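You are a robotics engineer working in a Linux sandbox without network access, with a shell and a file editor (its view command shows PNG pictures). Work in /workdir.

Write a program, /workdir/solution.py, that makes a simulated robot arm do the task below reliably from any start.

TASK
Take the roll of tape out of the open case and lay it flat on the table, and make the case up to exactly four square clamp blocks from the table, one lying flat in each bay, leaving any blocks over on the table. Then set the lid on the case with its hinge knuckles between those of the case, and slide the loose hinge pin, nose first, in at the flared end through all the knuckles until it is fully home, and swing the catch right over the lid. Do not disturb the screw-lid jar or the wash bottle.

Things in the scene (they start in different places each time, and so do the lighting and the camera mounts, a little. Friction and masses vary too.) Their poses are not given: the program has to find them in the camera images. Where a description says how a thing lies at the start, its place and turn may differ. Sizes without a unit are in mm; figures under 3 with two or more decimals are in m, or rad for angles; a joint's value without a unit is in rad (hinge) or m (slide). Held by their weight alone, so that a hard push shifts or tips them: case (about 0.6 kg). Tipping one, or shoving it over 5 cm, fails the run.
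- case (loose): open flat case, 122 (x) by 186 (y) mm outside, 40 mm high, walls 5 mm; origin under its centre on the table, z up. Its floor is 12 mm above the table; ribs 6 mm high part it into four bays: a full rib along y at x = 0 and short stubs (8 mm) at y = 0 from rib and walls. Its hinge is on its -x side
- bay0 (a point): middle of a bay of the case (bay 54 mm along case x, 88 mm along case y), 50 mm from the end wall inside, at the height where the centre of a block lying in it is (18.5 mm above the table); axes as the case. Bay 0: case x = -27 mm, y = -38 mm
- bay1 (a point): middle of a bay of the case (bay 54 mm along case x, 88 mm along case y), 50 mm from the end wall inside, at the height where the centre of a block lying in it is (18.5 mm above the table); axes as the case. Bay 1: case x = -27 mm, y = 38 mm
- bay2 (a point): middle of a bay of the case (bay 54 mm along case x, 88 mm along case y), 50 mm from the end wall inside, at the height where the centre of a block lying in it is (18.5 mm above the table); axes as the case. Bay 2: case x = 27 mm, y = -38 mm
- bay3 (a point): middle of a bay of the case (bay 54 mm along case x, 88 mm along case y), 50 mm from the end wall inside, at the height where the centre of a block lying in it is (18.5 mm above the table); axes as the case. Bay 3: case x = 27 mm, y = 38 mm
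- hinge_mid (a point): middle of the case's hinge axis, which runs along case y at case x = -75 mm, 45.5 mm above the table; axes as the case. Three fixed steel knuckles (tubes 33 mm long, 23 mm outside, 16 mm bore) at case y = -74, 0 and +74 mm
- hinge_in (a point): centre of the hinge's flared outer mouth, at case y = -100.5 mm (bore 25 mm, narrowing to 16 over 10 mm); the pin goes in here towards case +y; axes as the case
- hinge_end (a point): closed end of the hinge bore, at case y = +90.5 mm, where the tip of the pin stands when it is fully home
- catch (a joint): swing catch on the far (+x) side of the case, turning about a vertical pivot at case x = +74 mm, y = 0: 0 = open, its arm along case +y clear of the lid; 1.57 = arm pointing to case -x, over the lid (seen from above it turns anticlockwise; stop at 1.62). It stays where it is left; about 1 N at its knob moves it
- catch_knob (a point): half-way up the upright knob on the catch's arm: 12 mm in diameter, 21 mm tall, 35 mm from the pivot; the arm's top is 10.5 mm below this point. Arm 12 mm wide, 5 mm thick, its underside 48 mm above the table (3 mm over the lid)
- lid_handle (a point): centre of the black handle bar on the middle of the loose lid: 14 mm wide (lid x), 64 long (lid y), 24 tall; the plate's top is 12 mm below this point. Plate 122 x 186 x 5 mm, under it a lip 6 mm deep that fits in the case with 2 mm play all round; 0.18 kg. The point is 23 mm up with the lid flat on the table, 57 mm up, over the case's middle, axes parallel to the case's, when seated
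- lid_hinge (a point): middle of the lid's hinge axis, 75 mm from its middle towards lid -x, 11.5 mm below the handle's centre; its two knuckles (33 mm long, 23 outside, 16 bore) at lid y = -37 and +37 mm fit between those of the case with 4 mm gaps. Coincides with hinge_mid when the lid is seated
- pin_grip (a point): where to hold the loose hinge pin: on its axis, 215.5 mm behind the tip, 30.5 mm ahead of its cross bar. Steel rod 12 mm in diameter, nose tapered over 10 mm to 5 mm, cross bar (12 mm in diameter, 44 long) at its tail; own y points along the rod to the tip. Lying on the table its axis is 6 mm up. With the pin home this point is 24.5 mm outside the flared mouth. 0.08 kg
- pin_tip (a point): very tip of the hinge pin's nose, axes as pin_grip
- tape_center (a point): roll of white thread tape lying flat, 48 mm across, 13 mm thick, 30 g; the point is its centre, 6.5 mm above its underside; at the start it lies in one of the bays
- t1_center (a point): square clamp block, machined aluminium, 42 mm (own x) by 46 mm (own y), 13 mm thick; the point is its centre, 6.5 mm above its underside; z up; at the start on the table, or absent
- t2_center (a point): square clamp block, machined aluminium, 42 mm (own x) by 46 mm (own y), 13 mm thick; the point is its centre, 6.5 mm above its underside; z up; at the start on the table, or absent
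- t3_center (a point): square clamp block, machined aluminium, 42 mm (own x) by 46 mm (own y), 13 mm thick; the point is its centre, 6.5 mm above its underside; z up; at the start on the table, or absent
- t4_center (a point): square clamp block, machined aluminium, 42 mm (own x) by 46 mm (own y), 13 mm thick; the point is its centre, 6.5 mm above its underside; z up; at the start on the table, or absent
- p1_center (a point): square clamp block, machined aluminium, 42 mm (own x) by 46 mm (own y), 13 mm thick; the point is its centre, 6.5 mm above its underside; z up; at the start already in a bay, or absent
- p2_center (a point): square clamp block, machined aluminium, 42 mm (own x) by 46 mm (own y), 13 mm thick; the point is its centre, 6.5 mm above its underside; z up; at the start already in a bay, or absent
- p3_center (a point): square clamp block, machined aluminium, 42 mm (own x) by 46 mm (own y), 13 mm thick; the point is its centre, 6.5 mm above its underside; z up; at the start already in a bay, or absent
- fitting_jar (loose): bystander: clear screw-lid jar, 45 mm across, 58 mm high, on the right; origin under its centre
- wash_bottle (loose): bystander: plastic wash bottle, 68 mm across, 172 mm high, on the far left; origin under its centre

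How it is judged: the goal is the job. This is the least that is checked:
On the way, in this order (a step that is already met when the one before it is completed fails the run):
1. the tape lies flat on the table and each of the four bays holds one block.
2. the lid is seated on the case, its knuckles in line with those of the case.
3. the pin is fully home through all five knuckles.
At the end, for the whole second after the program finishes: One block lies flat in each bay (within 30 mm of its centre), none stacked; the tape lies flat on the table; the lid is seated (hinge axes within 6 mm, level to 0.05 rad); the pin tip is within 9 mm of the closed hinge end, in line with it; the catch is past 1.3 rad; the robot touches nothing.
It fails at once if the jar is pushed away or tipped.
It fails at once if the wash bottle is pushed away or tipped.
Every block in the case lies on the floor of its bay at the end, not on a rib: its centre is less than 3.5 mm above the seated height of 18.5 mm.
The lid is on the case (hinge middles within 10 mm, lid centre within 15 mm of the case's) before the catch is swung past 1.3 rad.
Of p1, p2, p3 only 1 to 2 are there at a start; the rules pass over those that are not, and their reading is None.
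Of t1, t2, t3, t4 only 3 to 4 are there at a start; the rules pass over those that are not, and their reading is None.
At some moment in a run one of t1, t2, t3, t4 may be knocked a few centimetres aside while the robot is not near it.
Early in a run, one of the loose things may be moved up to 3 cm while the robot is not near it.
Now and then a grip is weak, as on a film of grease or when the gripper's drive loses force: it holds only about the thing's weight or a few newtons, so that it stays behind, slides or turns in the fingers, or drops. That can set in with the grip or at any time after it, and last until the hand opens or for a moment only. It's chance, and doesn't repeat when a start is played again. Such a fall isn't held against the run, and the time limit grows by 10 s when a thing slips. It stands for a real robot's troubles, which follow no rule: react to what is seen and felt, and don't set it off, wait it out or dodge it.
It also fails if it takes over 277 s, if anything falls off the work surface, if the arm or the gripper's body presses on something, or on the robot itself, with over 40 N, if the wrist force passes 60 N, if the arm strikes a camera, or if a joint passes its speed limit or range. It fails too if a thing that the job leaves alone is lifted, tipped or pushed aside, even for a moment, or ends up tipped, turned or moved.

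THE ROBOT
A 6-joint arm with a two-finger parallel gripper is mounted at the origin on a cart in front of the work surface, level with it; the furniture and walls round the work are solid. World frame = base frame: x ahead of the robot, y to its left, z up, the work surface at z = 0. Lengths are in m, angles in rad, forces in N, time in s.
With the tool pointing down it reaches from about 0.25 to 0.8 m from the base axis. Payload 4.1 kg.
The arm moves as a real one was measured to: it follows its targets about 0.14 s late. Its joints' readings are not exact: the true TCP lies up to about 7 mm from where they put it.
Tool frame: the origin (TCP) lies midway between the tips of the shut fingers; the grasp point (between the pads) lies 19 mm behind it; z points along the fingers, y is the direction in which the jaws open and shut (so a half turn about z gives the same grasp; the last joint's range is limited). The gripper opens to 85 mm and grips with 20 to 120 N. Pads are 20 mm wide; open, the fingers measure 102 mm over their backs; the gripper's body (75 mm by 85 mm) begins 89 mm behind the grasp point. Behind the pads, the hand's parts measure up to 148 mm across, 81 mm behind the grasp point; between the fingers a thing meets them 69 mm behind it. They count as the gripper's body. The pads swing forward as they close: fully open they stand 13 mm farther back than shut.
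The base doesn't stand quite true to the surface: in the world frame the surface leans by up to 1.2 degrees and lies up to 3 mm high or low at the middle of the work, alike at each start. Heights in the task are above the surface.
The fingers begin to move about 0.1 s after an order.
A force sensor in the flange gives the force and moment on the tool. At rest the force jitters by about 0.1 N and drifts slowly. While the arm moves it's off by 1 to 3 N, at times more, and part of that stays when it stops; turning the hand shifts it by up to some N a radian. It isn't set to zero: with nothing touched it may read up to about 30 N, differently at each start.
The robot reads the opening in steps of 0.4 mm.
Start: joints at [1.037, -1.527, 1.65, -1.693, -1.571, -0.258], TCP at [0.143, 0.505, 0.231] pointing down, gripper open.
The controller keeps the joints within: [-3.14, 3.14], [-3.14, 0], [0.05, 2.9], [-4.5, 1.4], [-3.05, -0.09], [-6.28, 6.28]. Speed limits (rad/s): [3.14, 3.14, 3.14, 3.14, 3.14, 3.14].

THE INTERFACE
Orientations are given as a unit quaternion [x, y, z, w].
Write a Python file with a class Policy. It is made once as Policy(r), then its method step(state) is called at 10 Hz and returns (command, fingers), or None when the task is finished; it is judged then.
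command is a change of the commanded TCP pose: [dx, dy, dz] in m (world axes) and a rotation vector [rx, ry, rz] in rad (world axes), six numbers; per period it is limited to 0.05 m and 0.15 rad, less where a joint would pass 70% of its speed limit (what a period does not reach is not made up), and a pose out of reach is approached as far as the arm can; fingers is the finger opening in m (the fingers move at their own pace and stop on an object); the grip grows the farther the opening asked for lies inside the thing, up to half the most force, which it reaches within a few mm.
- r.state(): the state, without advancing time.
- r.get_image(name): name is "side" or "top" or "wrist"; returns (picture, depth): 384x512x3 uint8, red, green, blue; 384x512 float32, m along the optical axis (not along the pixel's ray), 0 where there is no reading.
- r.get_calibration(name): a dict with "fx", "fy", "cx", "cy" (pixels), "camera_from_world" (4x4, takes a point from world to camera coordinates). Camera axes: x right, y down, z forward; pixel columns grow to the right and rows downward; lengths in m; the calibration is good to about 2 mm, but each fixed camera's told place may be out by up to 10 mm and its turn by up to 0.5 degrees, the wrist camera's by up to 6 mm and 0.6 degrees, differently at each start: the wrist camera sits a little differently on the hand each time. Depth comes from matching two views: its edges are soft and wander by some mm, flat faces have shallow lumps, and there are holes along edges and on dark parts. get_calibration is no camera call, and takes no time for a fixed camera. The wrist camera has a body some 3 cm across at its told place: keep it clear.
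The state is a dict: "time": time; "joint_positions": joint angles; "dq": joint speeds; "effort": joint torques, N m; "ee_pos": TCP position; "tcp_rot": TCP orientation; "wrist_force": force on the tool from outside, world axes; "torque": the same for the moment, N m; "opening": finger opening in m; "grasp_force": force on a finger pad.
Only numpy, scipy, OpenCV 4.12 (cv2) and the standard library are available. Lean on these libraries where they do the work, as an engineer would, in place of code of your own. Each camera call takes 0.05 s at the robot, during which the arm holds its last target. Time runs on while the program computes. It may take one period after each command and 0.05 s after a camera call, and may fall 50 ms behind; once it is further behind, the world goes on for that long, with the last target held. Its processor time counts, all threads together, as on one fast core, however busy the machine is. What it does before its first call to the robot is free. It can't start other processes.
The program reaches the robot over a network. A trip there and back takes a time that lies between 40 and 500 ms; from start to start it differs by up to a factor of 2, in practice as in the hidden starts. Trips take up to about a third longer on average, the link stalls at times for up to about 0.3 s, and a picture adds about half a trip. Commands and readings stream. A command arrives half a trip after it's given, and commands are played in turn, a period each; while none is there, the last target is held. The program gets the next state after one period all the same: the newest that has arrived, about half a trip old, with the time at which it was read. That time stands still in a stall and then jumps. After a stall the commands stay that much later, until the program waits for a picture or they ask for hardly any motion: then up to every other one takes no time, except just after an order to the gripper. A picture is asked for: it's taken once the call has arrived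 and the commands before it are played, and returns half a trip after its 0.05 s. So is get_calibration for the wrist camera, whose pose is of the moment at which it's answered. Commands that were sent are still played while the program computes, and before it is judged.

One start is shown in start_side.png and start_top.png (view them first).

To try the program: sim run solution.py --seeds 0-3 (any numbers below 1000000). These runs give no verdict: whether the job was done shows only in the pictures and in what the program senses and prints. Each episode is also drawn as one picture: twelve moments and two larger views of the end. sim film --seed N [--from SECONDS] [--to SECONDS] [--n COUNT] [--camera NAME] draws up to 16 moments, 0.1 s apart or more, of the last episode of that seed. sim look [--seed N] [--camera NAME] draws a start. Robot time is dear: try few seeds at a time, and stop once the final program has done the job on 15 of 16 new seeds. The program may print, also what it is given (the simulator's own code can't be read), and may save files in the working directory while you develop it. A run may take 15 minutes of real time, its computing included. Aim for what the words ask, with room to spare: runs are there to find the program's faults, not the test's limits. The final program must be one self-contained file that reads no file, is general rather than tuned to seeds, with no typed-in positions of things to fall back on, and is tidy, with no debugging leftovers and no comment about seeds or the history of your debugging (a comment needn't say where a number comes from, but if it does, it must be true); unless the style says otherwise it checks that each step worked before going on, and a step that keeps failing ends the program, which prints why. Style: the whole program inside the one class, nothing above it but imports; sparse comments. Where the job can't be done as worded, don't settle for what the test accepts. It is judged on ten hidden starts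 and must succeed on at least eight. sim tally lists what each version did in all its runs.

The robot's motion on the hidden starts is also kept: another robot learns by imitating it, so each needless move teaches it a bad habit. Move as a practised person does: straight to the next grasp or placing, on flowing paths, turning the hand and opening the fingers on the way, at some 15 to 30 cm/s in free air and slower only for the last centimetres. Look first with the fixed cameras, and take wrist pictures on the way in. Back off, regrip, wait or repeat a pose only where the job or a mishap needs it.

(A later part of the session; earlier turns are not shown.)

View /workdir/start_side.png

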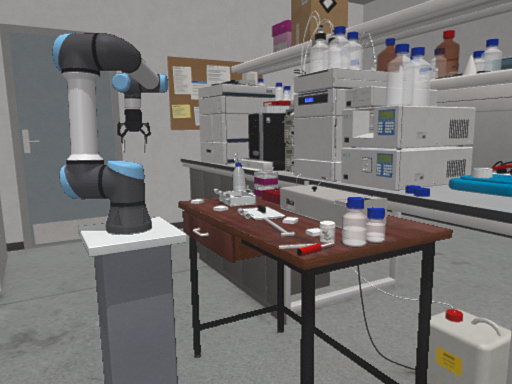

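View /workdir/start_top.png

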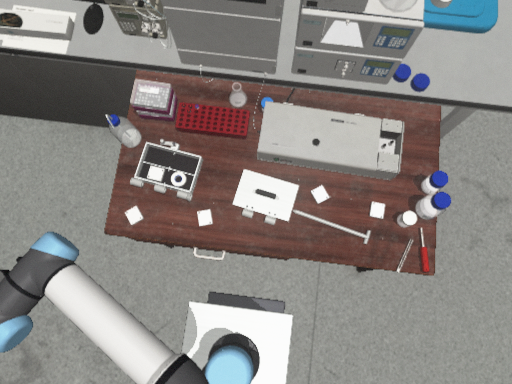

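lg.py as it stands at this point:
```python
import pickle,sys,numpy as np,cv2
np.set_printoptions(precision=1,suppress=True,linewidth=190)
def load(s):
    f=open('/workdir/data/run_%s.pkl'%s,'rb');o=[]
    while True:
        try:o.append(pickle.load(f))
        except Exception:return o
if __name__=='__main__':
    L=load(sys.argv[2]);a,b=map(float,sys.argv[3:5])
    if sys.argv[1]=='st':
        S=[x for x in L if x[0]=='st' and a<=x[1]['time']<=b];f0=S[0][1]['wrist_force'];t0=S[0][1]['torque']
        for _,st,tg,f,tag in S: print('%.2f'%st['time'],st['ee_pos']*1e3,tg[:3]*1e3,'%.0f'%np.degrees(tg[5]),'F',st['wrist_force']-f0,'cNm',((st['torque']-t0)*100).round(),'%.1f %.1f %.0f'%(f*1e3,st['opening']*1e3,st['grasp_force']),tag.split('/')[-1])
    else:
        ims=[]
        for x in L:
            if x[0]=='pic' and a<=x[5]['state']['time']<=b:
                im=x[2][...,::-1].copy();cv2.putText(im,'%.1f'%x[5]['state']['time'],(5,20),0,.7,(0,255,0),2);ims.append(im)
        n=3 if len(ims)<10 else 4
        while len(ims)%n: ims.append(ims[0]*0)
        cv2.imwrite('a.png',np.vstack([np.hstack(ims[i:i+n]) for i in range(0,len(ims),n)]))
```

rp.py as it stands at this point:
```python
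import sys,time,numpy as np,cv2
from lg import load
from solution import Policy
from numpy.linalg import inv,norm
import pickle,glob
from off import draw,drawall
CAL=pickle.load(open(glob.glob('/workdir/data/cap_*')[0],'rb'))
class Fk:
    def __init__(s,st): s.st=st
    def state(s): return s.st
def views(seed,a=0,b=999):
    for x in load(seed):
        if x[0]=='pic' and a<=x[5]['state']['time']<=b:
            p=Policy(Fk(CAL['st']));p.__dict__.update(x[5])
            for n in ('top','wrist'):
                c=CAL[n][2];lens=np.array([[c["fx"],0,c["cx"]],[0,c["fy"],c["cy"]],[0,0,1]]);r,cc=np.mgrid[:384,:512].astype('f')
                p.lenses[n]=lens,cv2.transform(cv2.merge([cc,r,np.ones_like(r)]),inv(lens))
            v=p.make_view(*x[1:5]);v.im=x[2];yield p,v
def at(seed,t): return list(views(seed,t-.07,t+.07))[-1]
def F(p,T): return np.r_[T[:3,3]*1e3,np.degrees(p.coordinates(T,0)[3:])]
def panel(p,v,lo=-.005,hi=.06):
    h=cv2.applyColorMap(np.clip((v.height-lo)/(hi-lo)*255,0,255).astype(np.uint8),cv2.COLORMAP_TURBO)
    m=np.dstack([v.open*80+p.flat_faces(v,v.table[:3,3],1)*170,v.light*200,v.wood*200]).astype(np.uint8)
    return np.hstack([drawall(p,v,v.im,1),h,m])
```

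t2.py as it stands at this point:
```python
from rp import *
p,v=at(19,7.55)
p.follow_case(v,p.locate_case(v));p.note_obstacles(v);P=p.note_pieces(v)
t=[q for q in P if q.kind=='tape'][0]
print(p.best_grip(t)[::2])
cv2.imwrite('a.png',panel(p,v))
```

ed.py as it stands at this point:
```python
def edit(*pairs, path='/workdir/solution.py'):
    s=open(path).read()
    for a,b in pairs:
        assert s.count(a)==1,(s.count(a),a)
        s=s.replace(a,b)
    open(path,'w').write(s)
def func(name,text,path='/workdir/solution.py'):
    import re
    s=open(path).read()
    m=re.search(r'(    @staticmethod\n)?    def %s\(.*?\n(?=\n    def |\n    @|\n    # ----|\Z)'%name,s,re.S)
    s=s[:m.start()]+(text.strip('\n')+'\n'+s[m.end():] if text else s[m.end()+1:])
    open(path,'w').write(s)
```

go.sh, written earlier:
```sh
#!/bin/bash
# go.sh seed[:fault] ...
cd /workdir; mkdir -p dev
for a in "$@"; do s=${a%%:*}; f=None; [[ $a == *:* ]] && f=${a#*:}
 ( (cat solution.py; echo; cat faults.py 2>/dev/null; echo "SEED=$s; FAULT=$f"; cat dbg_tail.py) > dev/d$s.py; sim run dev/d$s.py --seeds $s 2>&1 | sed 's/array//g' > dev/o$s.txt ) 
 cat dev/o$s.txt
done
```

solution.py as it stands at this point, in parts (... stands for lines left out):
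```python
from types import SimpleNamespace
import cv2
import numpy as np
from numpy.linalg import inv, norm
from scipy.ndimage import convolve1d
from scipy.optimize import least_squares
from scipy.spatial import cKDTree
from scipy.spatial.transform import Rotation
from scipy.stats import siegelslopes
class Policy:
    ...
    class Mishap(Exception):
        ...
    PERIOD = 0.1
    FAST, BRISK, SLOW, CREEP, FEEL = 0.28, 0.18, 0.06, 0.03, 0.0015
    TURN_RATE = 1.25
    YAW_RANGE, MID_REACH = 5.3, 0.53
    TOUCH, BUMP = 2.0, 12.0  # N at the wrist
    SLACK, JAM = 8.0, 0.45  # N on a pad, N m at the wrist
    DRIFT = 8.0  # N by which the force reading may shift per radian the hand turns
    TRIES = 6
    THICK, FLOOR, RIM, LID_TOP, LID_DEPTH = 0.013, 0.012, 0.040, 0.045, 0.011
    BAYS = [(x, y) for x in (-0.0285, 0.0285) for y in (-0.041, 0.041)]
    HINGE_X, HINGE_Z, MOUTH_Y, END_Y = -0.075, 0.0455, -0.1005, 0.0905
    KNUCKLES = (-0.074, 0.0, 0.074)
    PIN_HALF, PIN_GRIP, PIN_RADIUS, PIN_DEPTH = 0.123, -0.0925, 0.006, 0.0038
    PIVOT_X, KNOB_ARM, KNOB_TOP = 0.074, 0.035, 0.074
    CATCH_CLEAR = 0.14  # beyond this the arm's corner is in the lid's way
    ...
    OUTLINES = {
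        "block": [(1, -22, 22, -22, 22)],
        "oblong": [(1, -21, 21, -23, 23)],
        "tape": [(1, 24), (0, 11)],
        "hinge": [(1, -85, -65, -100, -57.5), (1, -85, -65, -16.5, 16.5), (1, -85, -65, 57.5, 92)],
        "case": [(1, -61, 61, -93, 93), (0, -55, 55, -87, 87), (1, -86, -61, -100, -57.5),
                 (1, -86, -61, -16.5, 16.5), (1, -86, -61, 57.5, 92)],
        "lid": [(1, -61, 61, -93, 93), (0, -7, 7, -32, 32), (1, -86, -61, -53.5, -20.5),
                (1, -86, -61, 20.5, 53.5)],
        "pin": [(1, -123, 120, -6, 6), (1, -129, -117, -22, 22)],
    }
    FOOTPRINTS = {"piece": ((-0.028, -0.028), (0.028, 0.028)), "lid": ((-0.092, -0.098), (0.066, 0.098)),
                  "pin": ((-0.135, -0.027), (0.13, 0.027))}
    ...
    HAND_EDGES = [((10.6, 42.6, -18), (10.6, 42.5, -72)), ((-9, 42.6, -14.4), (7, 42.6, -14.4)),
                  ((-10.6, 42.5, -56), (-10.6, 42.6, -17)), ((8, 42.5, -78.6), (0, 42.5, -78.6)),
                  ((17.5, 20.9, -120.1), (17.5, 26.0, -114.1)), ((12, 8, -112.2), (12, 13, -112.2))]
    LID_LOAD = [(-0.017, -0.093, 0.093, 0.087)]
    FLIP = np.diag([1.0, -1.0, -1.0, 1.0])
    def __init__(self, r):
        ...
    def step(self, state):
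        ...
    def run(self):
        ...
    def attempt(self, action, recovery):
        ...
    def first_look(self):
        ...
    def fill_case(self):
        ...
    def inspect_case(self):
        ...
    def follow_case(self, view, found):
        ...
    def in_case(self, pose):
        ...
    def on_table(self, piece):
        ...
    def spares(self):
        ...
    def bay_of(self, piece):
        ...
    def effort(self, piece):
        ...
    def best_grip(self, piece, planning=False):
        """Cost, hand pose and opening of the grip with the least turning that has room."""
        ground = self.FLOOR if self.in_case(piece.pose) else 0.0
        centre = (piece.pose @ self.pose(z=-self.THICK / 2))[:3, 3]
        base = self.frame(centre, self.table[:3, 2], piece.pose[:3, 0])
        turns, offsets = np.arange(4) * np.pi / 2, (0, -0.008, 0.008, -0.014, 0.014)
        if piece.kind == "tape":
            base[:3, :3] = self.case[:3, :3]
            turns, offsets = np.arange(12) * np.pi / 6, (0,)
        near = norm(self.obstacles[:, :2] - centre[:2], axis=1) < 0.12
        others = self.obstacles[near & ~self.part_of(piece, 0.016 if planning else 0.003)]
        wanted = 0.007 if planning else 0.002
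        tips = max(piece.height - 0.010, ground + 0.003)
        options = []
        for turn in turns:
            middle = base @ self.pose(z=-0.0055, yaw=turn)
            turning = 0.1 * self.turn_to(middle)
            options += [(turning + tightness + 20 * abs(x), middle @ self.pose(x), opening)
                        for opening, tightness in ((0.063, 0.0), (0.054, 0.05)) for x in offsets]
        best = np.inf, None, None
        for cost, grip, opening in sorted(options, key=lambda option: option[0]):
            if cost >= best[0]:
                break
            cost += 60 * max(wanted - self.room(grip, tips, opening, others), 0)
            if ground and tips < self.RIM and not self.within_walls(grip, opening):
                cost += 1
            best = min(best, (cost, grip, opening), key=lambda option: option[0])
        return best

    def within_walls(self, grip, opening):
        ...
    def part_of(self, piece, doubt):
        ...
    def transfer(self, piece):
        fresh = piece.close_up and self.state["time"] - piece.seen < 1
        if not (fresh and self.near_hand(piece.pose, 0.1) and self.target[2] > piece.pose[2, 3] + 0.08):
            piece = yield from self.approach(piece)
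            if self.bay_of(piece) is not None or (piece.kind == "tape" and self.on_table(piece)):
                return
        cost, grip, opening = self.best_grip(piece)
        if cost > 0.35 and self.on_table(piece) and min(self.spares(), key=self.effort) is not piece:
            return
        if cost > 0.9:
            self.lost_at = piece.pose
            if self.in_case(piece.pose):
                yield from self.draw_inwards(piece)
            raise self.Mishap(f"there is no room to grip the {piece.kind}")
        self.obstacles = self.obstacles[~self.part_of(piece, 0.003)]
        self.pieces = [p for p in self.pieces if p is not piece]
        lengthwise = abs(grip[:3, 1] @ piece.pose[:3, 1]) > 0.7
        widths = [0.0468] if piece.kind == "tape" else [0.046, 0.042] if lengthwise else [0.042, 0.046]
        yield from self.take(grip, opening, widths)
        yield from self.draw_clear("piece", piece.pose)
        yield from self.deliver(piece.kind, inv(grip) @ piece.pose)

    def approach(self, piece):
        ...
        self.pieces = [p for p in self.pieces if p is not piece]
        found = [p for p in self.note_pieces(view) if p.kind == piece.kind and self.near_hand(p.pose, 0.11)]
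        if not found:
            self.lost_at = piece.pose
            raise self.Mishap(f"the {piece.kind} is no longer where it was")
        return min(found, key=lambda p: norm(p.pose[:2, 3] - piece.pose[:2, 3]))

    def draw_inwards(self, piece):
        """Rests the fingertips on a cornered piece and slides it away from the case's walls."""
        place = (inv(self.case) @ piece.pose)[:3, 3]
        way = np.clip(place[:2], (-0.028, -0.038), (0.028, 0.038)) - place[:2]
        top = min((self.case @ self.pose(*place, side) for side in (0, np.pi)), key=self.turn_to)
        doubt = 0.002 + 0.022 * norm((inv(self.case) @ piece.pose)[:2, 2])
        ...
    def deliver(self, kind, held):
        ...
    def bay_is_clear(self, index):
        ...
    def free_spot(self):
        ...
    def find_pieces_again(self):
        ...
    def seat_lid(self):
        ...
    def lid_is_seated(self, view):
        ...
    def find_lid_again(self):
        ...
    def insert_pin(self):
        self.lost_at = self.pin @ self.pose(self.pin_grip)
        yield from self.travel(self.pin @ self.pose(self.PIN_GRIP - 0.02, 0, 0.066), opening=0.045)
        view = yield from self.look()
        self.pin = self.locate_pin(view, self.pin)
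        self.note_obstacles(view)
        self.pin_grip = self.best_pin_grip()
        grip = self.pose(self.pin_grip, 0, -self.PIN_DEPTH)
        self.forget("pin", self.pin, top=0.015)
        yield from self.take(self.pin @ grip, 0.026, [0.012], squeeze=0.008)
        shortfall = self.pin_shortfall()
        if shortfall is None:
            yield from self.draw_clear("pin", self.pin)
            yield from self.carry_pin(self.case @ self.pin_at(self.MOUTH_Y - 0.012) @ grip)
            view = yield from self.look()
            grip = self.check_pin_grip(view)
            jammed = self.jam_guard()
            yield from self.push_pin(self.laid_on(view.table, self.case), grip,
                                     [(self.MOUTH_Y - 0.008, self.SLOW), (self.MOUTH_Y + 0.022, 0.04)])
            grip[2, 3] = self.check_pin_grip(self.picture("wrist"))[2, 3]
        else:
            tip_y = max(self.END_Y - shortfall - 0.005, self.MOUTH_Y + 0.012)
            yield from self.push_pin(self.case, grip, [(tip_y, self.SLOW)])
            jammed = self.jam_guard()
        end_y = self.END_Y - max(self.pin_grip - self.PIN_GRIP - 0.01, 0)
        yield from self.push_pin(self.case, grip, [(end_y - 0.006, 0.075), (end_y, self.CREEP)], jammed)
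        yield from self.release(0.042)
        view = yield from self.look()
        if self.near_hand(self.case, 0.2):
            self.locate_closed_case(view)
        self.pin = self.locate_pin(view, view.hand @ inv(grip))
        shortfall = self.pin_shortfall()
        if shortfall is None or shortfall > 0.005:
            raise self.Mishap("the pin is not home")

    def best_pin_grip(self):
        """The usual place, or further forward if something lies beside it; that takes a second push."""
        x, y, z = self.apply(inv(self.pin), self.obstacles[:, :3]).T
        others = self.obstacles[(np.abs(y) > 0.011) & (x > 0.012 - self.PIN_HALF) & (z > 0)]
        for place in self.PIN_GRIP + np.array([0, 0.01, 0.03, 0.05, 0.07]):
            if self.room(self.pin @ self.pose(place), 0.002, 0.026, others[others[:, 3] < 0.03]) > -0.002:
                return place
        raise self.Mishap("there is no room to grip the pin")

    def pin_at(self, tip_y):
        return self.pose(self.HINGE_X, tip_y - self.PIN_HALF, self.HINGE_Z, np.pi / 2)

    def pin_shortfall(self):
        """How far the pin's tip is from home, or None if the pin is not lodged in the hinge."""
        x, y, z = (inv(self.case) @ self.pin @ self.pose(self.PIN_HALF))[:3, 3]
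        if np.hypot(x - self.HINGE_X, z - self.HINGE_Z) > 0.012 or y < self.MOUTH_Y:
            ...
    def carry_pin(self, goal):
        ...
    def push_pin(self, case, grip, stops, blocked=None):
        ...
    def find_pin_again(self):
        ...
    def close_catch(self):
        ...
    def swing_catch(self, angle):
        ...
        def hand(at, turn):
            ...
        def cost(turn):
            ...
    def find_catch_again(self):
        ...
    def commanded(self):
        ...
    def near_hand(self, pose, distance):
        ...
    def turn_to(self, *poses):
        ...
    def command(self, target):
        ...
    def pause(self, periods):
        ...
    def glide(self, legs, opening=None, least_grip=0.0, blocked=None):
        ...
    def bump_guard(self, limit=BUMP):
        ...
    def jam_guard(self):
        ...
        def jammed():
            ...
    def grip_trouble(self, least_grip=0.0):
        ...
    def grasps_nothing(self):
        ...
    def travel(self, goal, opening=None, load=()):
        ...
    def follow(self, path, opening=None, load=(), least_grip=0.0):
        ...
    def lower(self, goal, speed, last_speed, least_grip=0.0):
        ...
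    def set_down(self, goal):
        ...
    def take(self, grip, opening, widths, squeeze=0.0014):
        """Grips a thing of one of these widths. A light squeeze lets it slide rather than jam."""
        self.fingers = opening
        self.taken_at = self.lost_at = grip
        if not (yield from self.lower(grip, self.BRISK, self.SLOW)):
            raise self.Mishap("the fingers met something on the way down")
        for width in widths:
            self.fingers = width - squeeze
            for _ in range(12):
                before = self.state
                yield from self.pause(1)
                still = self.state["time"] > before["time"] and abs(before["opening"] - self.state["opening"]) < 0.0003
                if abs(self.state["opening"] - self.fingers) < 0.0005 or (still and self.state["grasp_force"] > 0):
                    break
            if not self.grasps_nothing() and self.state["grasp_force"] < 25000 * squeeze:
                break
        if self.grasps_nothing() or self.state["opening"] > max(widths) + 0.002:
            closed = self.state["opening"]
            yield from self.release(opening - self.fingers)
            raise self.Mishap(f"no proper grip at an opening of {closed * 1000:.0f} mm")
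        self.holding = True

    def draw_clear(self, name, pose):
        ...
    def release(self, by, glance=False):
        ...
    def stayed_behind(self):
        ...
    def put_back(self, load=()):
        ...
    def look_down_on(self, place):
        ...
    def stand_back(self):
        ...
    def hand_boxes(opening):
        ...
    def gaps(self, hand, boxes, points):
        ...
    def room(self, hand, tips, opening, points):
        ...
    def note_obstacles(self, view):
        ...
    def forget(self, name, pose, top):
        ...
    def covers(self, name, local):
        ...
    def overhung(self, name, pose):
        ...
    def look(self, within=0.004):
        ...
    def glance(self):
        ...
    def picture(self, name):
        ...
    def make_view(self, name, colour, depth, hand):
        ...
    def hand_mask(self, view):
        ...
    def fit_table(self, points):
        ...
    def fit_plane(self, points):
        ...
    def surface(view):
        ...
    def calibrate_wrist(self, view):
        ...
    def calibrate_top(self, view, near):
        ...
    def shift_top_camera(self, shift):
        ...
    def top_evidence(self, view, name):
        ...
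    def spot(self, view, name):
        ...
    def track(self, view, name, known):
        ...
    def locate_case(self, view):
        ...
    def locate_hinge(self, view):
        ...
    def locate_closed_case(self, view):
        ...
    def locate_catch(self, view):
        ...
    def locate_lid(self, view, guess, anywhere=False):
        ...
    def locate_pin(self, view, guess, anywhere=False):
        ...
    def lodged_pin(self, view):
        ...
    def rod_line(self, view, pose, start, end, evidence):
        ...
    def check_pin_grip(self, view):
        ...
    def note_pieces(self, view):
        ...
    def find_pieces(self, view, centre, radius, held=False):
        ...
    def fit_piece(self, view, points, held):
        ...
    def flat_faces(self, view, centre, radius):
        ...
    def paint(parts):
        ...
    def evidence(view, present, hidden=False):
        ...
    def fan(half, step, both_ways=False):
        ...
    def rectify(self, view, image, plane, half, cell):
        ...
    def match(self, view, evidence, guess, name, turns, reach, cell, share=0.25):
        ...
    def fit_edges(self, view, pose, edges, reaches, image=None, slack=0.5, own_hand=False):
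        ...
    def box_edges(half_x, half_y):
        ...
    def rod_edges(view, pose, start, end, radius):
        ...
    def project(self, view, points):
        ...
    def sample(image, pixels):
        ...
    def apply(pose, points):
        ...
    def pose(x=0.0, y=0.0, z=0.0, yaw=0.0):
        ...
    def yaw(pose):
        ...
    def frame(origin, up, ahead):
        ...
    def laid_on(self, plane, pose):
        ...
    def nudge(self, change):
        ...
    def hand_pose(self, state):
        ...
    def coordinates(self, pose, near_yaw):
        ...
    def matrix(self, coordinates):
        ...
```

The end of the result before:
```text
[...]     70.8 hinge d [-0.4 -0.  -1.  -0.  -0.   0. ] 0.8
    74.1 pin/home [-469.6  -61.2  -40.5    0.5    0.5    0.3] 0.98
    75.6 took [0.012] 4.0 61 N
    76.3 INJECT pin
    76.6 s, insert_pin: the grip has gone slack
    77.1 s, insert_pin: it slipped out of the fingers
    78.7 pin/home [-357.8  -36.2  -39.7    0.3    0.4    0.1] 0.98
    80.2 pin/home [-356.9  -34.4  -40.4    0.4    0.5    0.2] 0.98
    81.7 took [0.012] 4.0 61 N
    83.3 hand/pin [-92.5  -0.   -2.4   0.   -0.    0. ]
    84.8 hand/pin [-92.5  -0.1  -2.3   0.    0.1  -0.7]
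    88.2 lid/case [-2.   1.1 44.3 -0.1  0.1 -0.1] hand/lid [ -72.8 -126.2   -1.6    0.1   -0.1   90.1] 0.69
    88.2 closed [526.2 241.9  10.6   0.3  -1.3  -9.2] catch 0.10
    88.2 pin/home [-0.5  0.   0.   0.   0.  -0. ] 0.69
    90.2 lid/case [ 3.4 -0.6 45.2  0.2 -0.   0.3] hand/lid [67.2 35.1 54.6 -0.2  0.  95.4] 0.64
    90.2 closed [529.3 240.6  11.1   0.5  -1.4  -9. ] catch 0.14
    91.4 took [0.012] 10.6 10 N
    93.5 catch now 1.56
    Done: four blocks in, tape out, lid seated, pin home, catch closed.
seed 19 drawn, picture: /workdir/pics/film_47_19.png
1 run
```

```bash
cd /workdir && awk 'length>120' solution.py; python3 -m pyflakes solution.py 2>/dev/null; cp solution.py v_final1.py; sim run solution.py --seeds 100-103
```

```text
seed 100: ran (62.67 s, 0.25 s of it while the program computed)
  peaks (forces smoothed over 0.04 s; joint_speed as a share of its limit): {'wrist_N': 10.12, 'joint_speed': 0.49}
  printed:
    45.0 s, insert_pin: the grip has gone slack
    Done: four blocks in, tape out, lid seated, pin home, catch closed.
seed 101: ran (58.46 s, 0.18 s of it while the program computed)
  peaks (forces smoothed over 0.04 s; joint_speed as a share of its limit): {'wrist_N': 6.01, 'joint_speed': 0.51}
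  printed:
    40.3 s, insert_pin: no proper grip at an opening of 26 mm
    Done: four blocks in, tape out, lid seated, pin home, catch closed.
seed 102: ran (51.32 s, 0.33 s of it while the program computed)
  peaks (forces smoothed over 0.04 s; joint_speed as a share of its limit): {'wrist_N': 8.15, 'joint_speed': 0.5}
  printed:
    Done: four blocks in, tape out, lid seated, pin home, catch closed.
seed 103: ran (54.81 s, 0.11 s of it while the program computed)
  peaks (forces smoothed over 0.04 s; joint_speed as a share of its limit): {'wrist_N': 8.6, 'joint_speed': 0.43}
  printed:
    Done: four blocks in, tape out, lid seated, pin home, catch closed.
seed 100 drawn, picture: /workdir/pics/film_51_100.png
seed 101 drawn, picture: /workdir/pics/film_51_101.png
seed 102 drawn, picture: /workdir/pics/film_51_102.png
seed 103 drawn, picture: /workdir/pics/film_51_103.png
4 run
```

View /workdir/pics/film_51_100.png

```bash
cd /workdir && sim film --seed 101 --from 38.6 --to 42 --n 16 --camera wrist; ./go.sh 101
```

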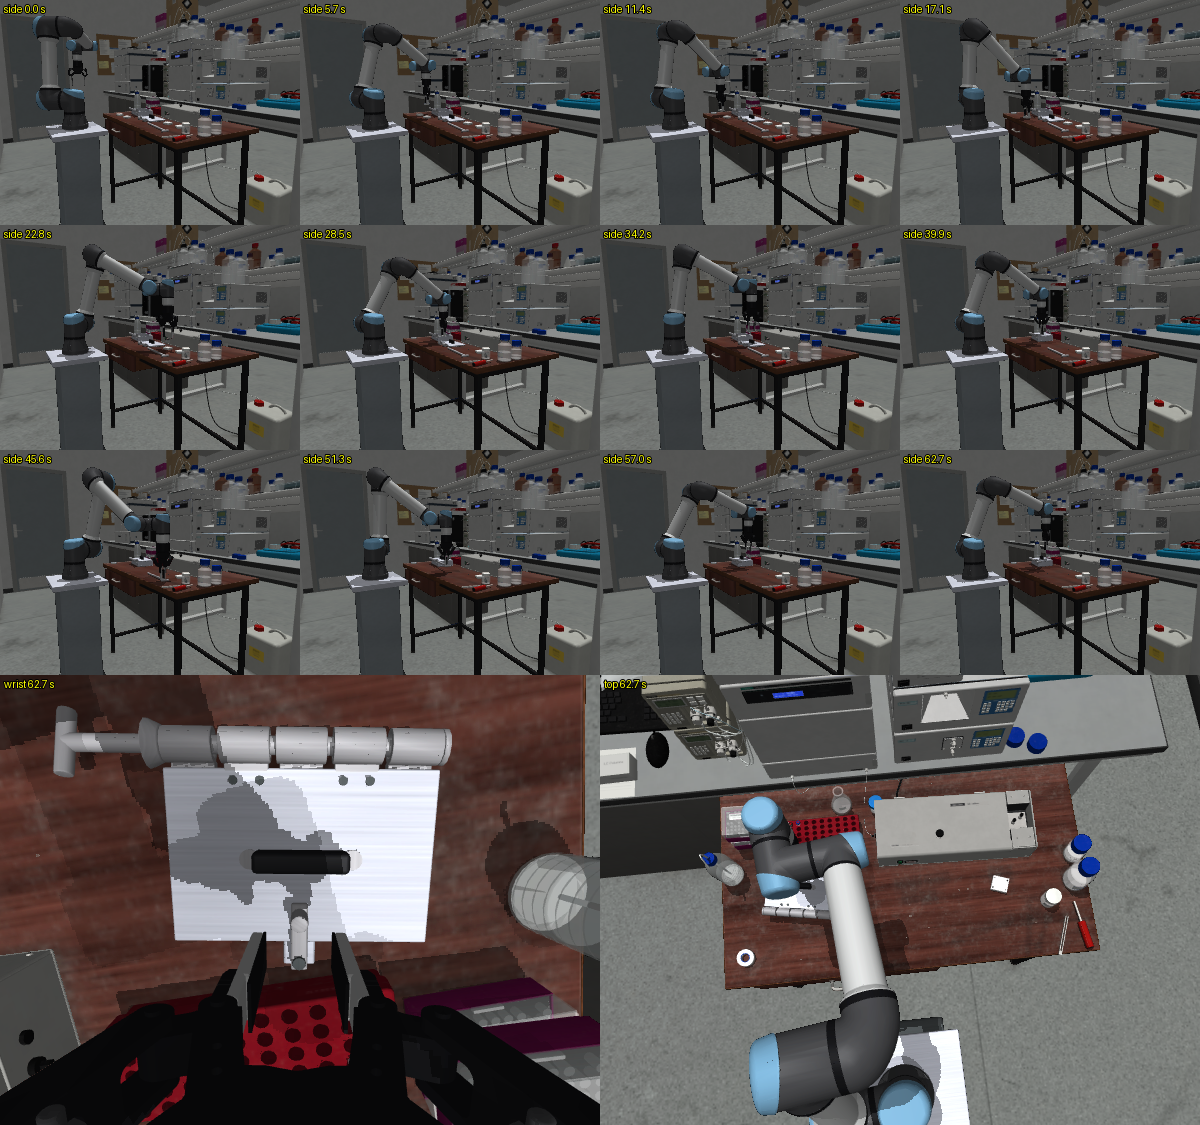

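```text
picture: /workdir/pics/part_1_101.png
seed 101: ran (62.48 s, 0.18 s of it while the program computed)
  peaks (forces smoothed over 0.04 s; joint_speed as a share of its limit): {'wrist_N': 6.0, 'joint_speed': 0.52}
  printed:
    2.8 catch now 0.07
    2.8 case [581.1 216.9  10.6   0.3  -1.5   2.5] 0.78 catch 0.07
    2.8 pieces b[-27.  -35.5  24.8   0.1   0.2   0.5] 2
    4.6 took [0.0468] 45.4 16 N
    6.5 held [('tape', ([ 0.6, -0.2, 11.1,  0.2, -0. , -2. ]))]
    8.0 pieces t[-60.  169.8  14.4   0.4  -0.1  -1.9] 1
    9.7 pieces b[-168.7   87.    14.4    0.3   -0.1    6.8] 4
    11.1 took [0.046, 0.042] 44.6 16 N
    12.7 held [('block', ([-1.5, -0.2, 11.8,  0.2,  0.2,  0. ]))]
    12.7 case [581.1 217.2  10.7   0.3  -1.5   2.5] 0.75 catch 0.06
    14.3 pieces b[-29.   41.1  25.   -0.2  -0.6   0.5] 3
    15.9 pieces b[-168.1  -42.1   13.3    0.1    0.1  165.1] 3
    17.4 took [0.046, 0.042] 44.6 16 N
    19.1 held [('block', ([-0.5, -1.4, 11.8,  0.2, -0.1,  0.2]))]
    19.1 case [580.  216.    9.6   0.2  -1.5   2.5] 0.78 catch 0.05
    20.7 pieces b[ 28.  -41.2  25.1   0.3   0.   -0.1] 1
    23.0 pieces b[ -62.8 -429.5   11.3   -0.3   -0.1   -6.3] 2
    24.4 took [0.046, 0.042] 44.6 16 N
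    27.1 held [('block', ([ 0.2, -0.3, 11.8,  0.2,  0.2, -0.3]))]
    27.1 case [581.3 216.2  10.1   0.3  -1.6   2.5] 0.77 catch 0.05
    28.7 pieces b[27.9 40.8 25.2 -0.2  0.2 -0.3] 2
    31.2 lid/case [ -58.5 -219.8   10.    -0.     0.4   -2.7] hand/lid [ 1.3  3.3 82.7  0.1  0.2 90. ] 0.93
    32.6 took [0.014] 12.6 16 N
    35.0 lid/case [-0.1 -0.1 79.7 -0.1 -0.  -0. ] hand/lid [-0.1 -0.1  6.1  0.1  0.1 90. ] 0.94
    35.0 hinge d [ 0.6 -0.6  0.1  0.2  0.2 -0. ] 0.87
    36.3 lid/case [-0.2 -0.  45.   0.   0.   0.1] hand/lid [ 0.1 -0.1  6.8  0.1  0.1 89.9] 0.7
    36.3 hinge d [-0.3  0.1 -0.1 -0.  -0.   0. ] 0.8
    39.3 pin/home [-417.8   78.8  -40.6    0.6    0.4   -1.3] 0.96
    40.5 took [0.012] 31.8 0 N
    40.5 s, insert_pin: no proper grip at an opening of 26 mm
    42.2 pin/home [-418.8   78.8  -40.4    0.5    0.3   -1.9] 0.97
    43.4 pin/home [-417.6   79.5  -40.1    0.6    0.4   -1.9] 0.97
    44.9 took [0.012] 4.0 61 N
    45.2 s, insert_pin: the grip has gone slack
    47.0 pin/home [-416.7   81.6  -40.7    0.6    0.3   -2.2] 0.97
    48.6 took [0.012] 4.0 61 N
    50.4 hand/pin [-92.5  -0.1  -3.6   0.   -0.3   0.2]
    51.9 hand/pin [-92.5  -0.   -3.4  -0.   -0.3  -0.3]
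    55.2 lid/case [-1.4  0.4 44.4 -0.1  0.2 -0.3] hand/lid [ -72.9 -125.7   -2.8    0.5   -0.2   90.5] 0.67
    55.2 closed [580.1 216.    9.4   0.3  -1.3   2.2] catch 0.05
    55.2 pin/home [-0.5  0.  -0.   0.   0.  -0. ] 0.67
    57.0 lid/case [ 1.9 -0.9 45.5  0.2 -0.1  0.3] hand/lid [70.4 35.3 54.1 -0.2  0.1 92.4] 0.66
    57.0 closed [582.1 215.4   9.9   0.5  -1.4   2.4] catch 0.06
    58.2 took [0.012] 10.6 10 N
    60.3 catch now 1.55
    Done: four blocks in, tape out, lid seated, pin home, catch closed.
seed 101 drawn, picture: /workdir/pics/film_52_101.png
1 run
```

```bash
cd /workdir && python3 lg.py st 101 39.3 41; echo; python3 lg.py st 101 44 46; diff solution.py v_final1.py && echo same
```

```text
39.38 [ 448.5 -351.8   77. ] [ 448.5 -346.6   72.5] 90 F [0. 0. 0.] cNm [0. 0. 0.] 26.0 45.0 0 lower
39.48 [ 448.6 -351.3   76.7] [ 448.6 -340.8   64.1] 90 F [ 0.  -0.1  0. ] cNm [-3. -1.  2.] 26.0 40.3 0 lower
39.58 [ 448.5 -349.4   75. ] [ 448.7 -335.9   50.9] 91 F [0.3 0.4 0.7] cNm [-0. -0.  1.] 26.0 26.6 0 lower
39.67 [ 448.7 -345.8   70.7] [ 448.9 -333.7   35.6] 91 F [ 1.1  0.6 -0.2] cNm [-3. -2.  1.] 26.0 25.8 0 lower
39.78 [ 448.8 -340.4   61. ] [ 449.1 -333.4   22. ] 91 F [ 0.4  1.6 -0.2] cNm [ 3. -1.  3.] 26.0 25.8 0 lower
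39.88 [ 449.  -336.4   48. ] [ 449.3 -333.4   12.4] 91 F [ 0.7 -0.2  0.8] cNm [ 3. -4.  4.] 26.0 25.8 0 lower
39.98 [ 449.1 -334.4   35. ] [ 449.3 -333.4    7.3] 91 F [-1.4  0.2  0.9] cNm [ 3. -4.  5.] 26.0 25.8 0 lower
40.08 [ 449.1 -333.6   22.4] [ 449.4 -333.4    5.3] 91 F [1.9 0.1 0. ] cNm [ 3. -4.  4.] 26.0 25.8 0 lower
40.18 [ 449.2 -333.3   12.8] [ 449.4 -333.4    4.8] 91 F [-0.3 -0.4  0.4] cNm [0. 0. 4.] 26.0 25.8 0 lower
40.28 [ 449.3 -333.3    8. ] [ 449.4 -333.4    4.8] 91 F [-0.1  0.4 -0.4] cNm [1. 0. 6.] 4.0 25.8 0 take
40.38 [ 449.3 -333.3    5.8] [ 449.4 -333.4    4.8] 91 F [-0.2 -0.3 -0.4] cNm [-0. -0.  5.] 31.8 25.8 0 release
40.48 [ 449.3 -333.3    5. ] [ 449.4 -333.4    6.3] 91 F [-0.2  0.4 -0.2] cNm [-1. -4.  5.] 31.8 21.1 0 follow
40.58 [ 449.4 -333.3    4.9] [ 449.3 -333.4   12.2] 91 F [-0.4  0.3 -0. ] cNm [ 1. -3.  6.] 31.8 17.2 0 follow
40.67 [ 449.3 -333.3    5.3] [ 449.1 -333.4   24. ] 91 F [-0.4 -0.  -0.2] cNm [3. 3. 7.] 31.8 30.5 0 follow
40.77 [ 449.2 -333.3    7.4] [ 448.9 -333.4   40.2] 91 F [ 0.1  0.2 -1.1] cNm [-1. -1.  3.] 31.8 31.7 0 follow
40.88 [ 449.1 -333.2   14.4] [ 448.7 -333.4   57.8] 91 F [ 0.2  0.9 -1.6] cNm [-3. -1.  4.] 31.8 31.7 0 follow
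40.98 [ 449.  -333.3   26.2] [ 448.4 -333.4   75.5] 91 F [ 0.  -0.8 -2.8] cNm [-1. -2.  4.] 31.8 31.7 0 follow

44.04 [ 447.5 -336.8   48.5] [ 447.7 -333.2   13. ] 91 F [0. 0. 0.] cNm [0. 0. 0.] 26.0 25.8 0 lower
44.13 [ 447.5 -334.5   35.8] [ 447.8 -333.2    7.8] 91 F [0.6 1.8 1.7] cNm [-1.  0.  2.] 26.0 25.8 0 lower
44.24 [ 447.6 -333.5   22.2] [ 447.8 -333.2    5.7] 91 F [ 1.5  1.6 -0.5] cNm [-1.  1. -1.] 26.0 25.8 0 lower
44.34 [ 447.6 -333.2   13.4] [ 447.8 -333.2    5.3] 91 F [0.3 1.1 0.3] cNm [-4. -1.  2.] 26.0 25.8 0 lower
44.43 [ 447.7 -333.2    8.8] [ 447.8 -333.2    5.3] 91 F [0.2 1.4 1.2] cNm [-0. -1.  2.] 4.0 25.8 0 take
44.54 [ 447.7 -333.2    6.2] [ 447.8 -333.2    5.3] 91 F [0.2 1.1 0.9] cNm [-2. -0.  3.] 4.0 25.8 0 take
44.64 [ 447.8 -333.2    5.4] [ 447.8 -333.2    5.3] 91 F [0.6 0.8 0.8] cNm [-2. -1.  3.] 4.0 21.1 0 take
44.74 [ 447.9 -333.3    5.5] [ 447.8 -333.2    5.3] 91 F [-1.4  3.   9.4] cNm [58. 37.  2.] 4.0 7.0 49 take
44.83 [ 448.  -333.4    5.6] [ 447.8 -333.2    5.3] 91 F [-0.7  2.2  5.9] cNm [29. 19.  4.] 4.0 5.9 61 take
44.94 [ 448.  -333.4    5.6] [ 447.8 -333.2    6.6] 91 F [-0.5  2.4  6. ] cNm [30. 20.  4.] 4.0 5.9 61 follow
45.04 [ 448.  -333.4    5.6] [ 447.8 -333.2   12.2] 91 F [-0.4  2.2  5.6] cNm [30. 18.  3.] 4.0 5.9 61 follow
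45.14 [ 447.8 -333.2    5.8] [ 448.4 -331.4   22. ] 91 F [ 0.2  1.1 -0.4] cNm [-7. -1.  3.] 4.0 5.9 61 follow
45.23 [ 447.7 -333.1    8. ] [ 448.4 -331.4   22.2] 91 F [ 0.6  1.3 -0.2] cNm [-5. -0.  4.] 4.0 10.6 12 
45.34 [ 447.9 -332.5   14.5] [ 448.4 -331.4   22.6] 91 F [ 0.1  0.6 -0.9] cNm [-10.   3.   2.] 4.0 9.8 19 
45.43 [ 448.4 -331.9   19.9] [ 448.4 -331.4   23.1] 91 F [ 0.1  1.5 -0.7] cNm [-8.  2.  3.] 4.0 9.8 22 
45.54 [ 448.4 -331.5   21.9] [ 448.4 -331.4   23.5] 91 F [ 0.6  1.2 -0.4] cNm [-7.  2.  1.] 4.0 9.8 22 
45.64 [ 448.4 -331.4   22.6] [ 448.4 -331.4   23.7] 91 F [ 0.1  0.6 -0.4] cNm [-6.  1.  1.] 4.0 9.8 22 
45.74 [ 448.4 -331.4   23.1] [ 448.4 -331.4   23.7] 91 F [ 0.3  0.6 -0.4] cNm [-5. -1.  1.] 24.0 9.8 22 release
45.84 [ 448.4 -331.4   23.4] [ 448.4 -331.4   23.7] 91 F [ 0.1  0.6 -0.1] cNm [-5. -0.  2.] 24.0 9.8 22 release
45.94 [ 448.4 -331.4   23.6] [ 448.4 -331.4   25. ] 91 F [0.  0.9 0.4] cNm [-3.  0.  4.] 24.0 14.5 0 follow
same
```

```bash
cd /workdir && cat > t3.py <<'E'
from lg import load
import numpy as np
print([(round(x[1]['time'],2),round(x[1]['grasp_force'],3)) for x in load(101) if x[0]=='st' and 39.8<x[1]['time']<41])
for s in list(range(20))+[101]:
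    S=[x for x in load(s) if x[0]=='st']
    print(s,[(round(x[1]['time'],1),round(x[1]['grasp_force'],2),x[4].split('/')[-1]) for x in S if 0<x[1]['grasp_force']<3][:14])
E
python3 t3.py
```

```text
[(39.88, 0.0), (39.98, 0.0), (40.08, 0.0), (40.18, 0.05), (40.28, 0.062), (40.38, 0.075), (40.48, 0.0), (40.58, 0.0), (40.67, 0.093), (40.77, 0.017), (40.88, 0.0), (40.98, 0.0)]
0 [(4.7, 0.95, 'take'), (32.8, 2.15, 'take')]
1 []
2 [(4.5, 1.02, 'take'), (18.3, 1.17, 'take')]
3 [(4.5, 0.88, 'take'), (6.2, 2.03, 'lower'), (16.8, 1.02, 'take'), (23.6, 1.19, 'take')]
4 []
5 [(4.5, 0.22, 'take')]
6 [(4.8, 0.89, 'take'), (14.2, 0.06, 'lower'), (14.3, 0.03, 'lower'), (14.4, 0.04, 'lower'), (20.1, 0.13, 'look')]
7 [(4.5, 0.1, 'take'), (60.4, 0.13, 'release')]
8 [(61.8, 1.4, 'release'), (64.8, 0.29, 'take')]
9 [(4.4, 0.96, 'take'), (5.0, 1.97, 'follow'), (8.6, 0.91, 'take'), (11.6, 1.98, 'release'), (14.7, 0.8, 'take'), (15.9, 0.02, 'follow'), (49.2, 0.1, 'release'), (68.4, 1.36, ''), (68.5, 1.35, ''), (68.6, 1.36, ''), (86.1, 0.17, 'release')]
10 [(30.9, 0.44, 'take'), (53.7, 0.84, 'take')]
11 [(7.8, 2.04, 'release'), (11.1, 0.21, 'take'), (17.6, 0.87, 'take'), (45.0, 0.09, 'release')]
12 [(5.2, 0.06, 'take'), (11.2, 0.75, 'take'), (28.5, 0.09, 'release')]
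13 [(4.6, 0.97, 'take')]
14 [(7.5, 2.07, 'release'), (57.5, 0.14, 'release')]
15 [(4.4, 0.9, 'take'), (55.2, 0.1, 'release')]
16 []
17 [(35.5, 0.22, 'take')]
18 []
19 [(12.6, 0.62, 'transfer'), (12.7, 1.48, 'transfer'), (12.8, 2.38, 'transfer'), (12.9, 1.91, 'transfer'), (13.0, 0.12, 'transfer'), (13.1, 0.03, 'transfer'), (13.2, 0.2, 'transfer'), (13.3, 0.5, 'transfer'), (13.4, 0.8, 'transfer'), (13.5, 0.96, 'transfer'), (13.6, 0.95, 'transfer'), (13.7, 0.88, 'transfer'), (13.8, 0.81, 'transfer'), (13.9, 0.74, 'transfer')]
101 [(40.2, 0.05, 'lower'), (40.3, 0.06, 'take'), (40.4, 0.07, 'release'), (40.7, 0.09, 'follow'), (40.8, 0.02, 'follow')]
```

```bash
cd /workdir && cat > t2.py <<'E'
from rp import *
o=[]
for t in (39.3,43.4):
    p,v=at(101,t)
    p.pin=p.locate_pin(v,p.pin);p.note_obstacles(v);P=p.note_pieces(v)
    print([(q.kind,F(p,inv(p.pin)@q.pose)) for q in P])
    x,y,z=p.apply(inv(p.pin),p.obstacles[:,:3]).T
    others=p.obstacles[(np.abs(y)>.011)&(x>.012-p.PIN_HALF)&(z>0)]
    print([p.room(p.pin@p.pose(p.PIN_GRIP+d),.002,.026,others[others[:,3]<.03]) for d in (0,.01,.03,.05,.07)])
    o.append(panel(p,v))
cv2.imwrite('a.png',np.vstack(o))
E
python3 t2.py
```

View /workdir/a.png

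```text
[('block', array([-107.7,  -42.1,    6.8,   -1.7,   -0.1,  -86.2]))]
[np.float64(-0.0002405007798593553), np.float64(-0.00023940063182446153), np.float64(0.013267112857793225), np.float64(0.033107700979492435), np.float64(0.053068101951299726)]
[('block', array([-108.2,  -46.1,    7. ,    0.2,   -0.4,  -89.7]))]
[np.float64(0.004274764849823663), np.float64(0.004274764849823663), np.float64(0.014934274503274673), np.float64(0.0345746810801233), np.float64(0.054477376851729147)]
```

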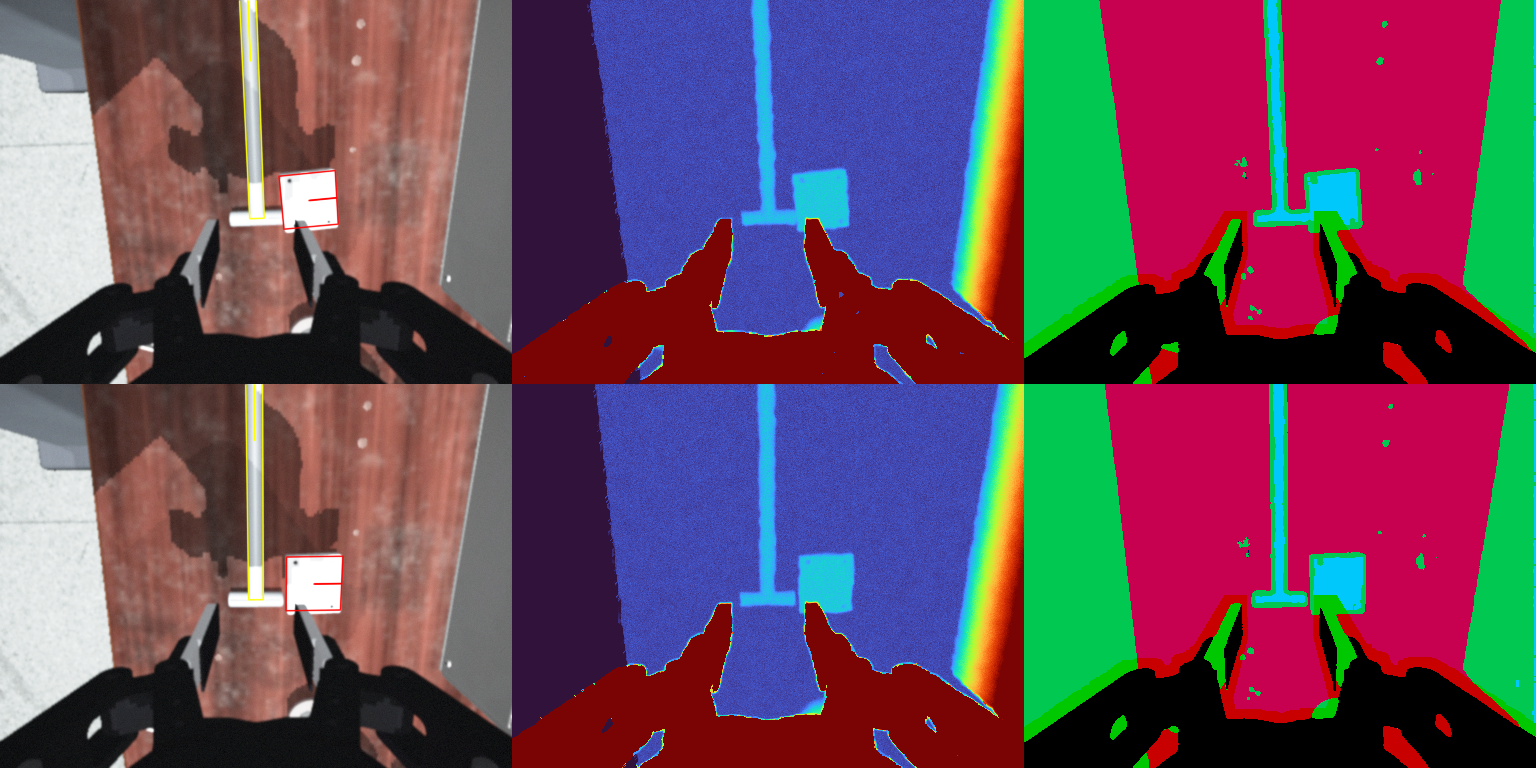

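```bash
cd /workdir && cat > e.py <<'E'
from ed import *
edit(
("""            cost += 60 * max(wanted - self.room(grip, tips, opening, others), 0)
            if ground and tips < self.RIM and not self.within_walls(grip, opening):
                cost += 1
""","""            room = self.room(grip, tips, opening, others)
            on_wall = ground > 0 and tips < self.RIM and not self.within_walls(grip, opening)
            cost += 60 * max(wanted - room, 0) + (room < 0.0005 and not planning) + on_wall
"""),
('''"""Cost, hand pose and opening of the grip with the least turning that has room."""''',
 '''"""Cost, hand pose and opening of the handiest grip; a cost over 1 means the hand would touch something."""'''),
("""        if cost > 0.9:
            self.lost_at = piece.pose
            if self.in_case(piece.pose):
                yield from self.draw_inwards(piece)
""","""        if cost > 1 and norm(self.way_out(piece)) > 0.003:
            yield from self.slide(piece, self.way_out(piece))
            return
        if cost > 1.5:
            self.lost_at = piece.pose
"""),
("""                if abs(self.state["opening"] - self.fingers) < 0.0005 or (still and self.state["grasp_force"] > 0):
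""","""                gripping = self.state["grasp_force"] > 0 and self.state["opening"] < opening - 0.002
                if abs(self.state["opening"] - self.fingers) < 0.0005 or (still and gripping):
"""),
("self.pin_grip = self.best_pin_grip()","self.pin_grip, opening = self.best_pin_grip()"),
("self.take(self.pin @ grip, 0.026,","self.take(self.pin @ grip, opening,"),
("yield from self.release(opening - self.fingers)","yield from self.release(opening - self.fingers)"),
)
func('draw_inwards','''
    def way_out(self, piece):
        """The shift that gives a hemmed-in piece more room."""
        if self.in_case(piece.pose):
            place = (inv(self.case) @ piece.pose)[:2, 3]
            return self.case[:3, :2] @ (np.clip(place, (-0.028, -0.038), (0.028, 0.038)) - place)
        others = cKDTree(self.obstacles[~self.part_of(piece, 0.003), :2])
        ways = np.array([0.02 * (self.table @ self.pose(yaw=turn))[:3, 0] for turn in self.fan(np.pi, 0.4)])
        gaps = sum(others.query(piece.pose[:2, 3] + share * ways[:, :2])[0] for share in (0.5, 1))
        return ways[np.argmax(gaps)]

    def slide(self, piece, way):
        """Moves a piece with the fingertips resting on it."""
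        top = self.frame(piece.pose[:3, 3], self.table[:3, 2], self.commanded()[:3, 0])
        doubt = 0.002 + 0.022 * norm((inv(top) @ piece.pose)[:2, 2])
        self.fingers = 0.022
        if self.room(top, piece.height + doubt, self.fingers, self.obstacles[~self.part_of(piece, 0.003)]) < 0:
            self.lost_at = piece.pose
            raise self.Mishap(f"there is no room to reach the {piece.kind}")
        yield from self.lower(top @ self.pose(z=doubt), self.BRISK, self.CREEP)
        yield from self.pause(4)
        yield from self.glide([(top @ self.pose(z=-0.003), self.FEEL)], blocked=self.bump_guard(self.TOUCH))
        pressing = self.commanded() @ self.pose(z=-0.0003)
        yield from self.glide([(pressing, self.FEEL), (self.pose(*way) @ pressing, self.CREEP)],
                              blocked=self.bump_guard(2 * self.BUMP))
''')
func('best_pin_grip','''
    def best_pin_grip(self):
        """Place on the rod and opening. A place well forward of the usual one takes a second push."""
        x, y, z = self.apply(inv(self.pin), self.obstacles[:, :3]).T
        beside = (np.abs(y) > 0.011) & (x > 0.012 - self.PIN_HALF) & (z > 0) & (self.obstacles[:, 3] < 0.03)
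        for place in self.PIN_GRIP + np.array([0, 0.01, -0.008, 0.03, 0.05, 0.07, 0.09]):
            for opening in (0.026, 0.018):
                if self.room(self.pin @ self.pose(place), 0.002, opening, self.obstacles[beside]) > 0.002:
                    return place, opening
        raise self.Mishap("there is no room to grip the pin")
''')
E
python3 e.py; awk 'length>120' solution.py
cat > t4.py <<'E'
from rp import *
np.set_printoptions(precision=1,suppress=True,linewidth=170)
for s in list(range(20))+[101]:
    L=load(s);out=[]
    # pictures directly followed by a take
    ts=[]
    for a,b in zip(L,L[1:]):
        if a[0]=='pic' and b[0]=='st' and b[4].endswith('take/lower'): ts.append((a[5]['state']['time'],b[4]))
    for p,v in views(s):
        for t,tag in ts:
            if t!=p.state['time'] or not v.close_up: continue
            p.table=v.table
            try:
              if 'transfer' in tag:
                if p.near_hand(p.case,.09): p.follow_case(v,p.locate_case(v))
                p.note_obstacles(v);P=p.note_pieces(v)
                end=next(x for x in L if x[0]=='st' and x[1]['time']>t and x[4].endswith('take'))[2]
                q=min(P,key=lambda q:norm(q.pose[:2,3]-end[:2])); c,g,o=p.best_grip(q); out.append('%s%.2f/%d'%(q.kind[0],c,o*1e3))
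              elif 'pin' in tag:
                p.pin=p.locate_pin(v,p.pin);p.note_obstacles(v);a,o=p.best_pin_grip();out.append('pin%+d/%d'%(round((a-p.PIN_GRIP)*1e3),o*1e3))
            except Exception as e: out.append(repr(e))
    print(s,*out)
E
python3 t4.py
```

```text
0 t0.00/63 b0.00/63 b0.01/63 pin+0/26
1 t0.00/63 b0.17/63 b0.00/63 b0.00/63 pin+0/26
2 t0.00/63 b0.00/63 b0.00/63 pin+0/26
3 t0.00/63 b0.00/63 b0.00/63 b0.00/63 pin+0/26
4 t0.00/63 b0.00/63 b0.00/63 pin+0/26
5 t0.00/63 b0.00/63 b0.00/63 b0.01/63 pin+0/26
6 t0.00/63 t0.00/63 b0.00/63 b0.17/63 b0.01/63 b0.00/63 pin+0/26 pin+0/26
7 t0.00/63 b0.01/63 b0.07/63 b0.00/63 pin+0/26 pin+0/26
8 t0.00/63 b0.00/63 b0.00/63 b0.00/63 b0.02/63 pin+0/26 pin+0/26
9 t0.00/63 t0.00/63 b0.00/63 b0.05/54 b0.01/63 b0.16/63 b0.00/63 pin+0/26 pin+0/26
10 t0.00/63 b0.00/63 b0.16/63 b0.01/63 pin+0/26
11 t0.00/63 b0.00/63 b0.00/63 pin+0/26
12 t0.00/63 b0.00/63 b0.01/63 pin+0/26
13 t0.00/63 b0.01/63 b0.00/63 b0.01/63 pin+0/26
14 t0.00/63 b0.00/63 b0.00/63 b0.01/63 pin+0/26
15 t0.00/63 b0.00/63 b0.00/63 pin+0/26 pin+0/26
16 t0.00/63 b0.00/63 b0.00/63 b0.15/63 pin+0/26
17 t0.00/63 b0.00/63 b0.00/63 pin+0/26 pin+0/26 pin+0/26
18 t0.00/63 b0.00/63 b0.00/63 pin+0/26 pin+0/26 pin+0/26
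19 t0.00/63 t0.00/63 b0.00/63 b0.13/54 b0.01/63 b0.17/63 b0.00/63 pin+0/26 pin+0/26
101 t0.00/63 b0.00/63 b0.00/63 b0.01/63 pin+0/18 pin+0/26 pin+0/26
```

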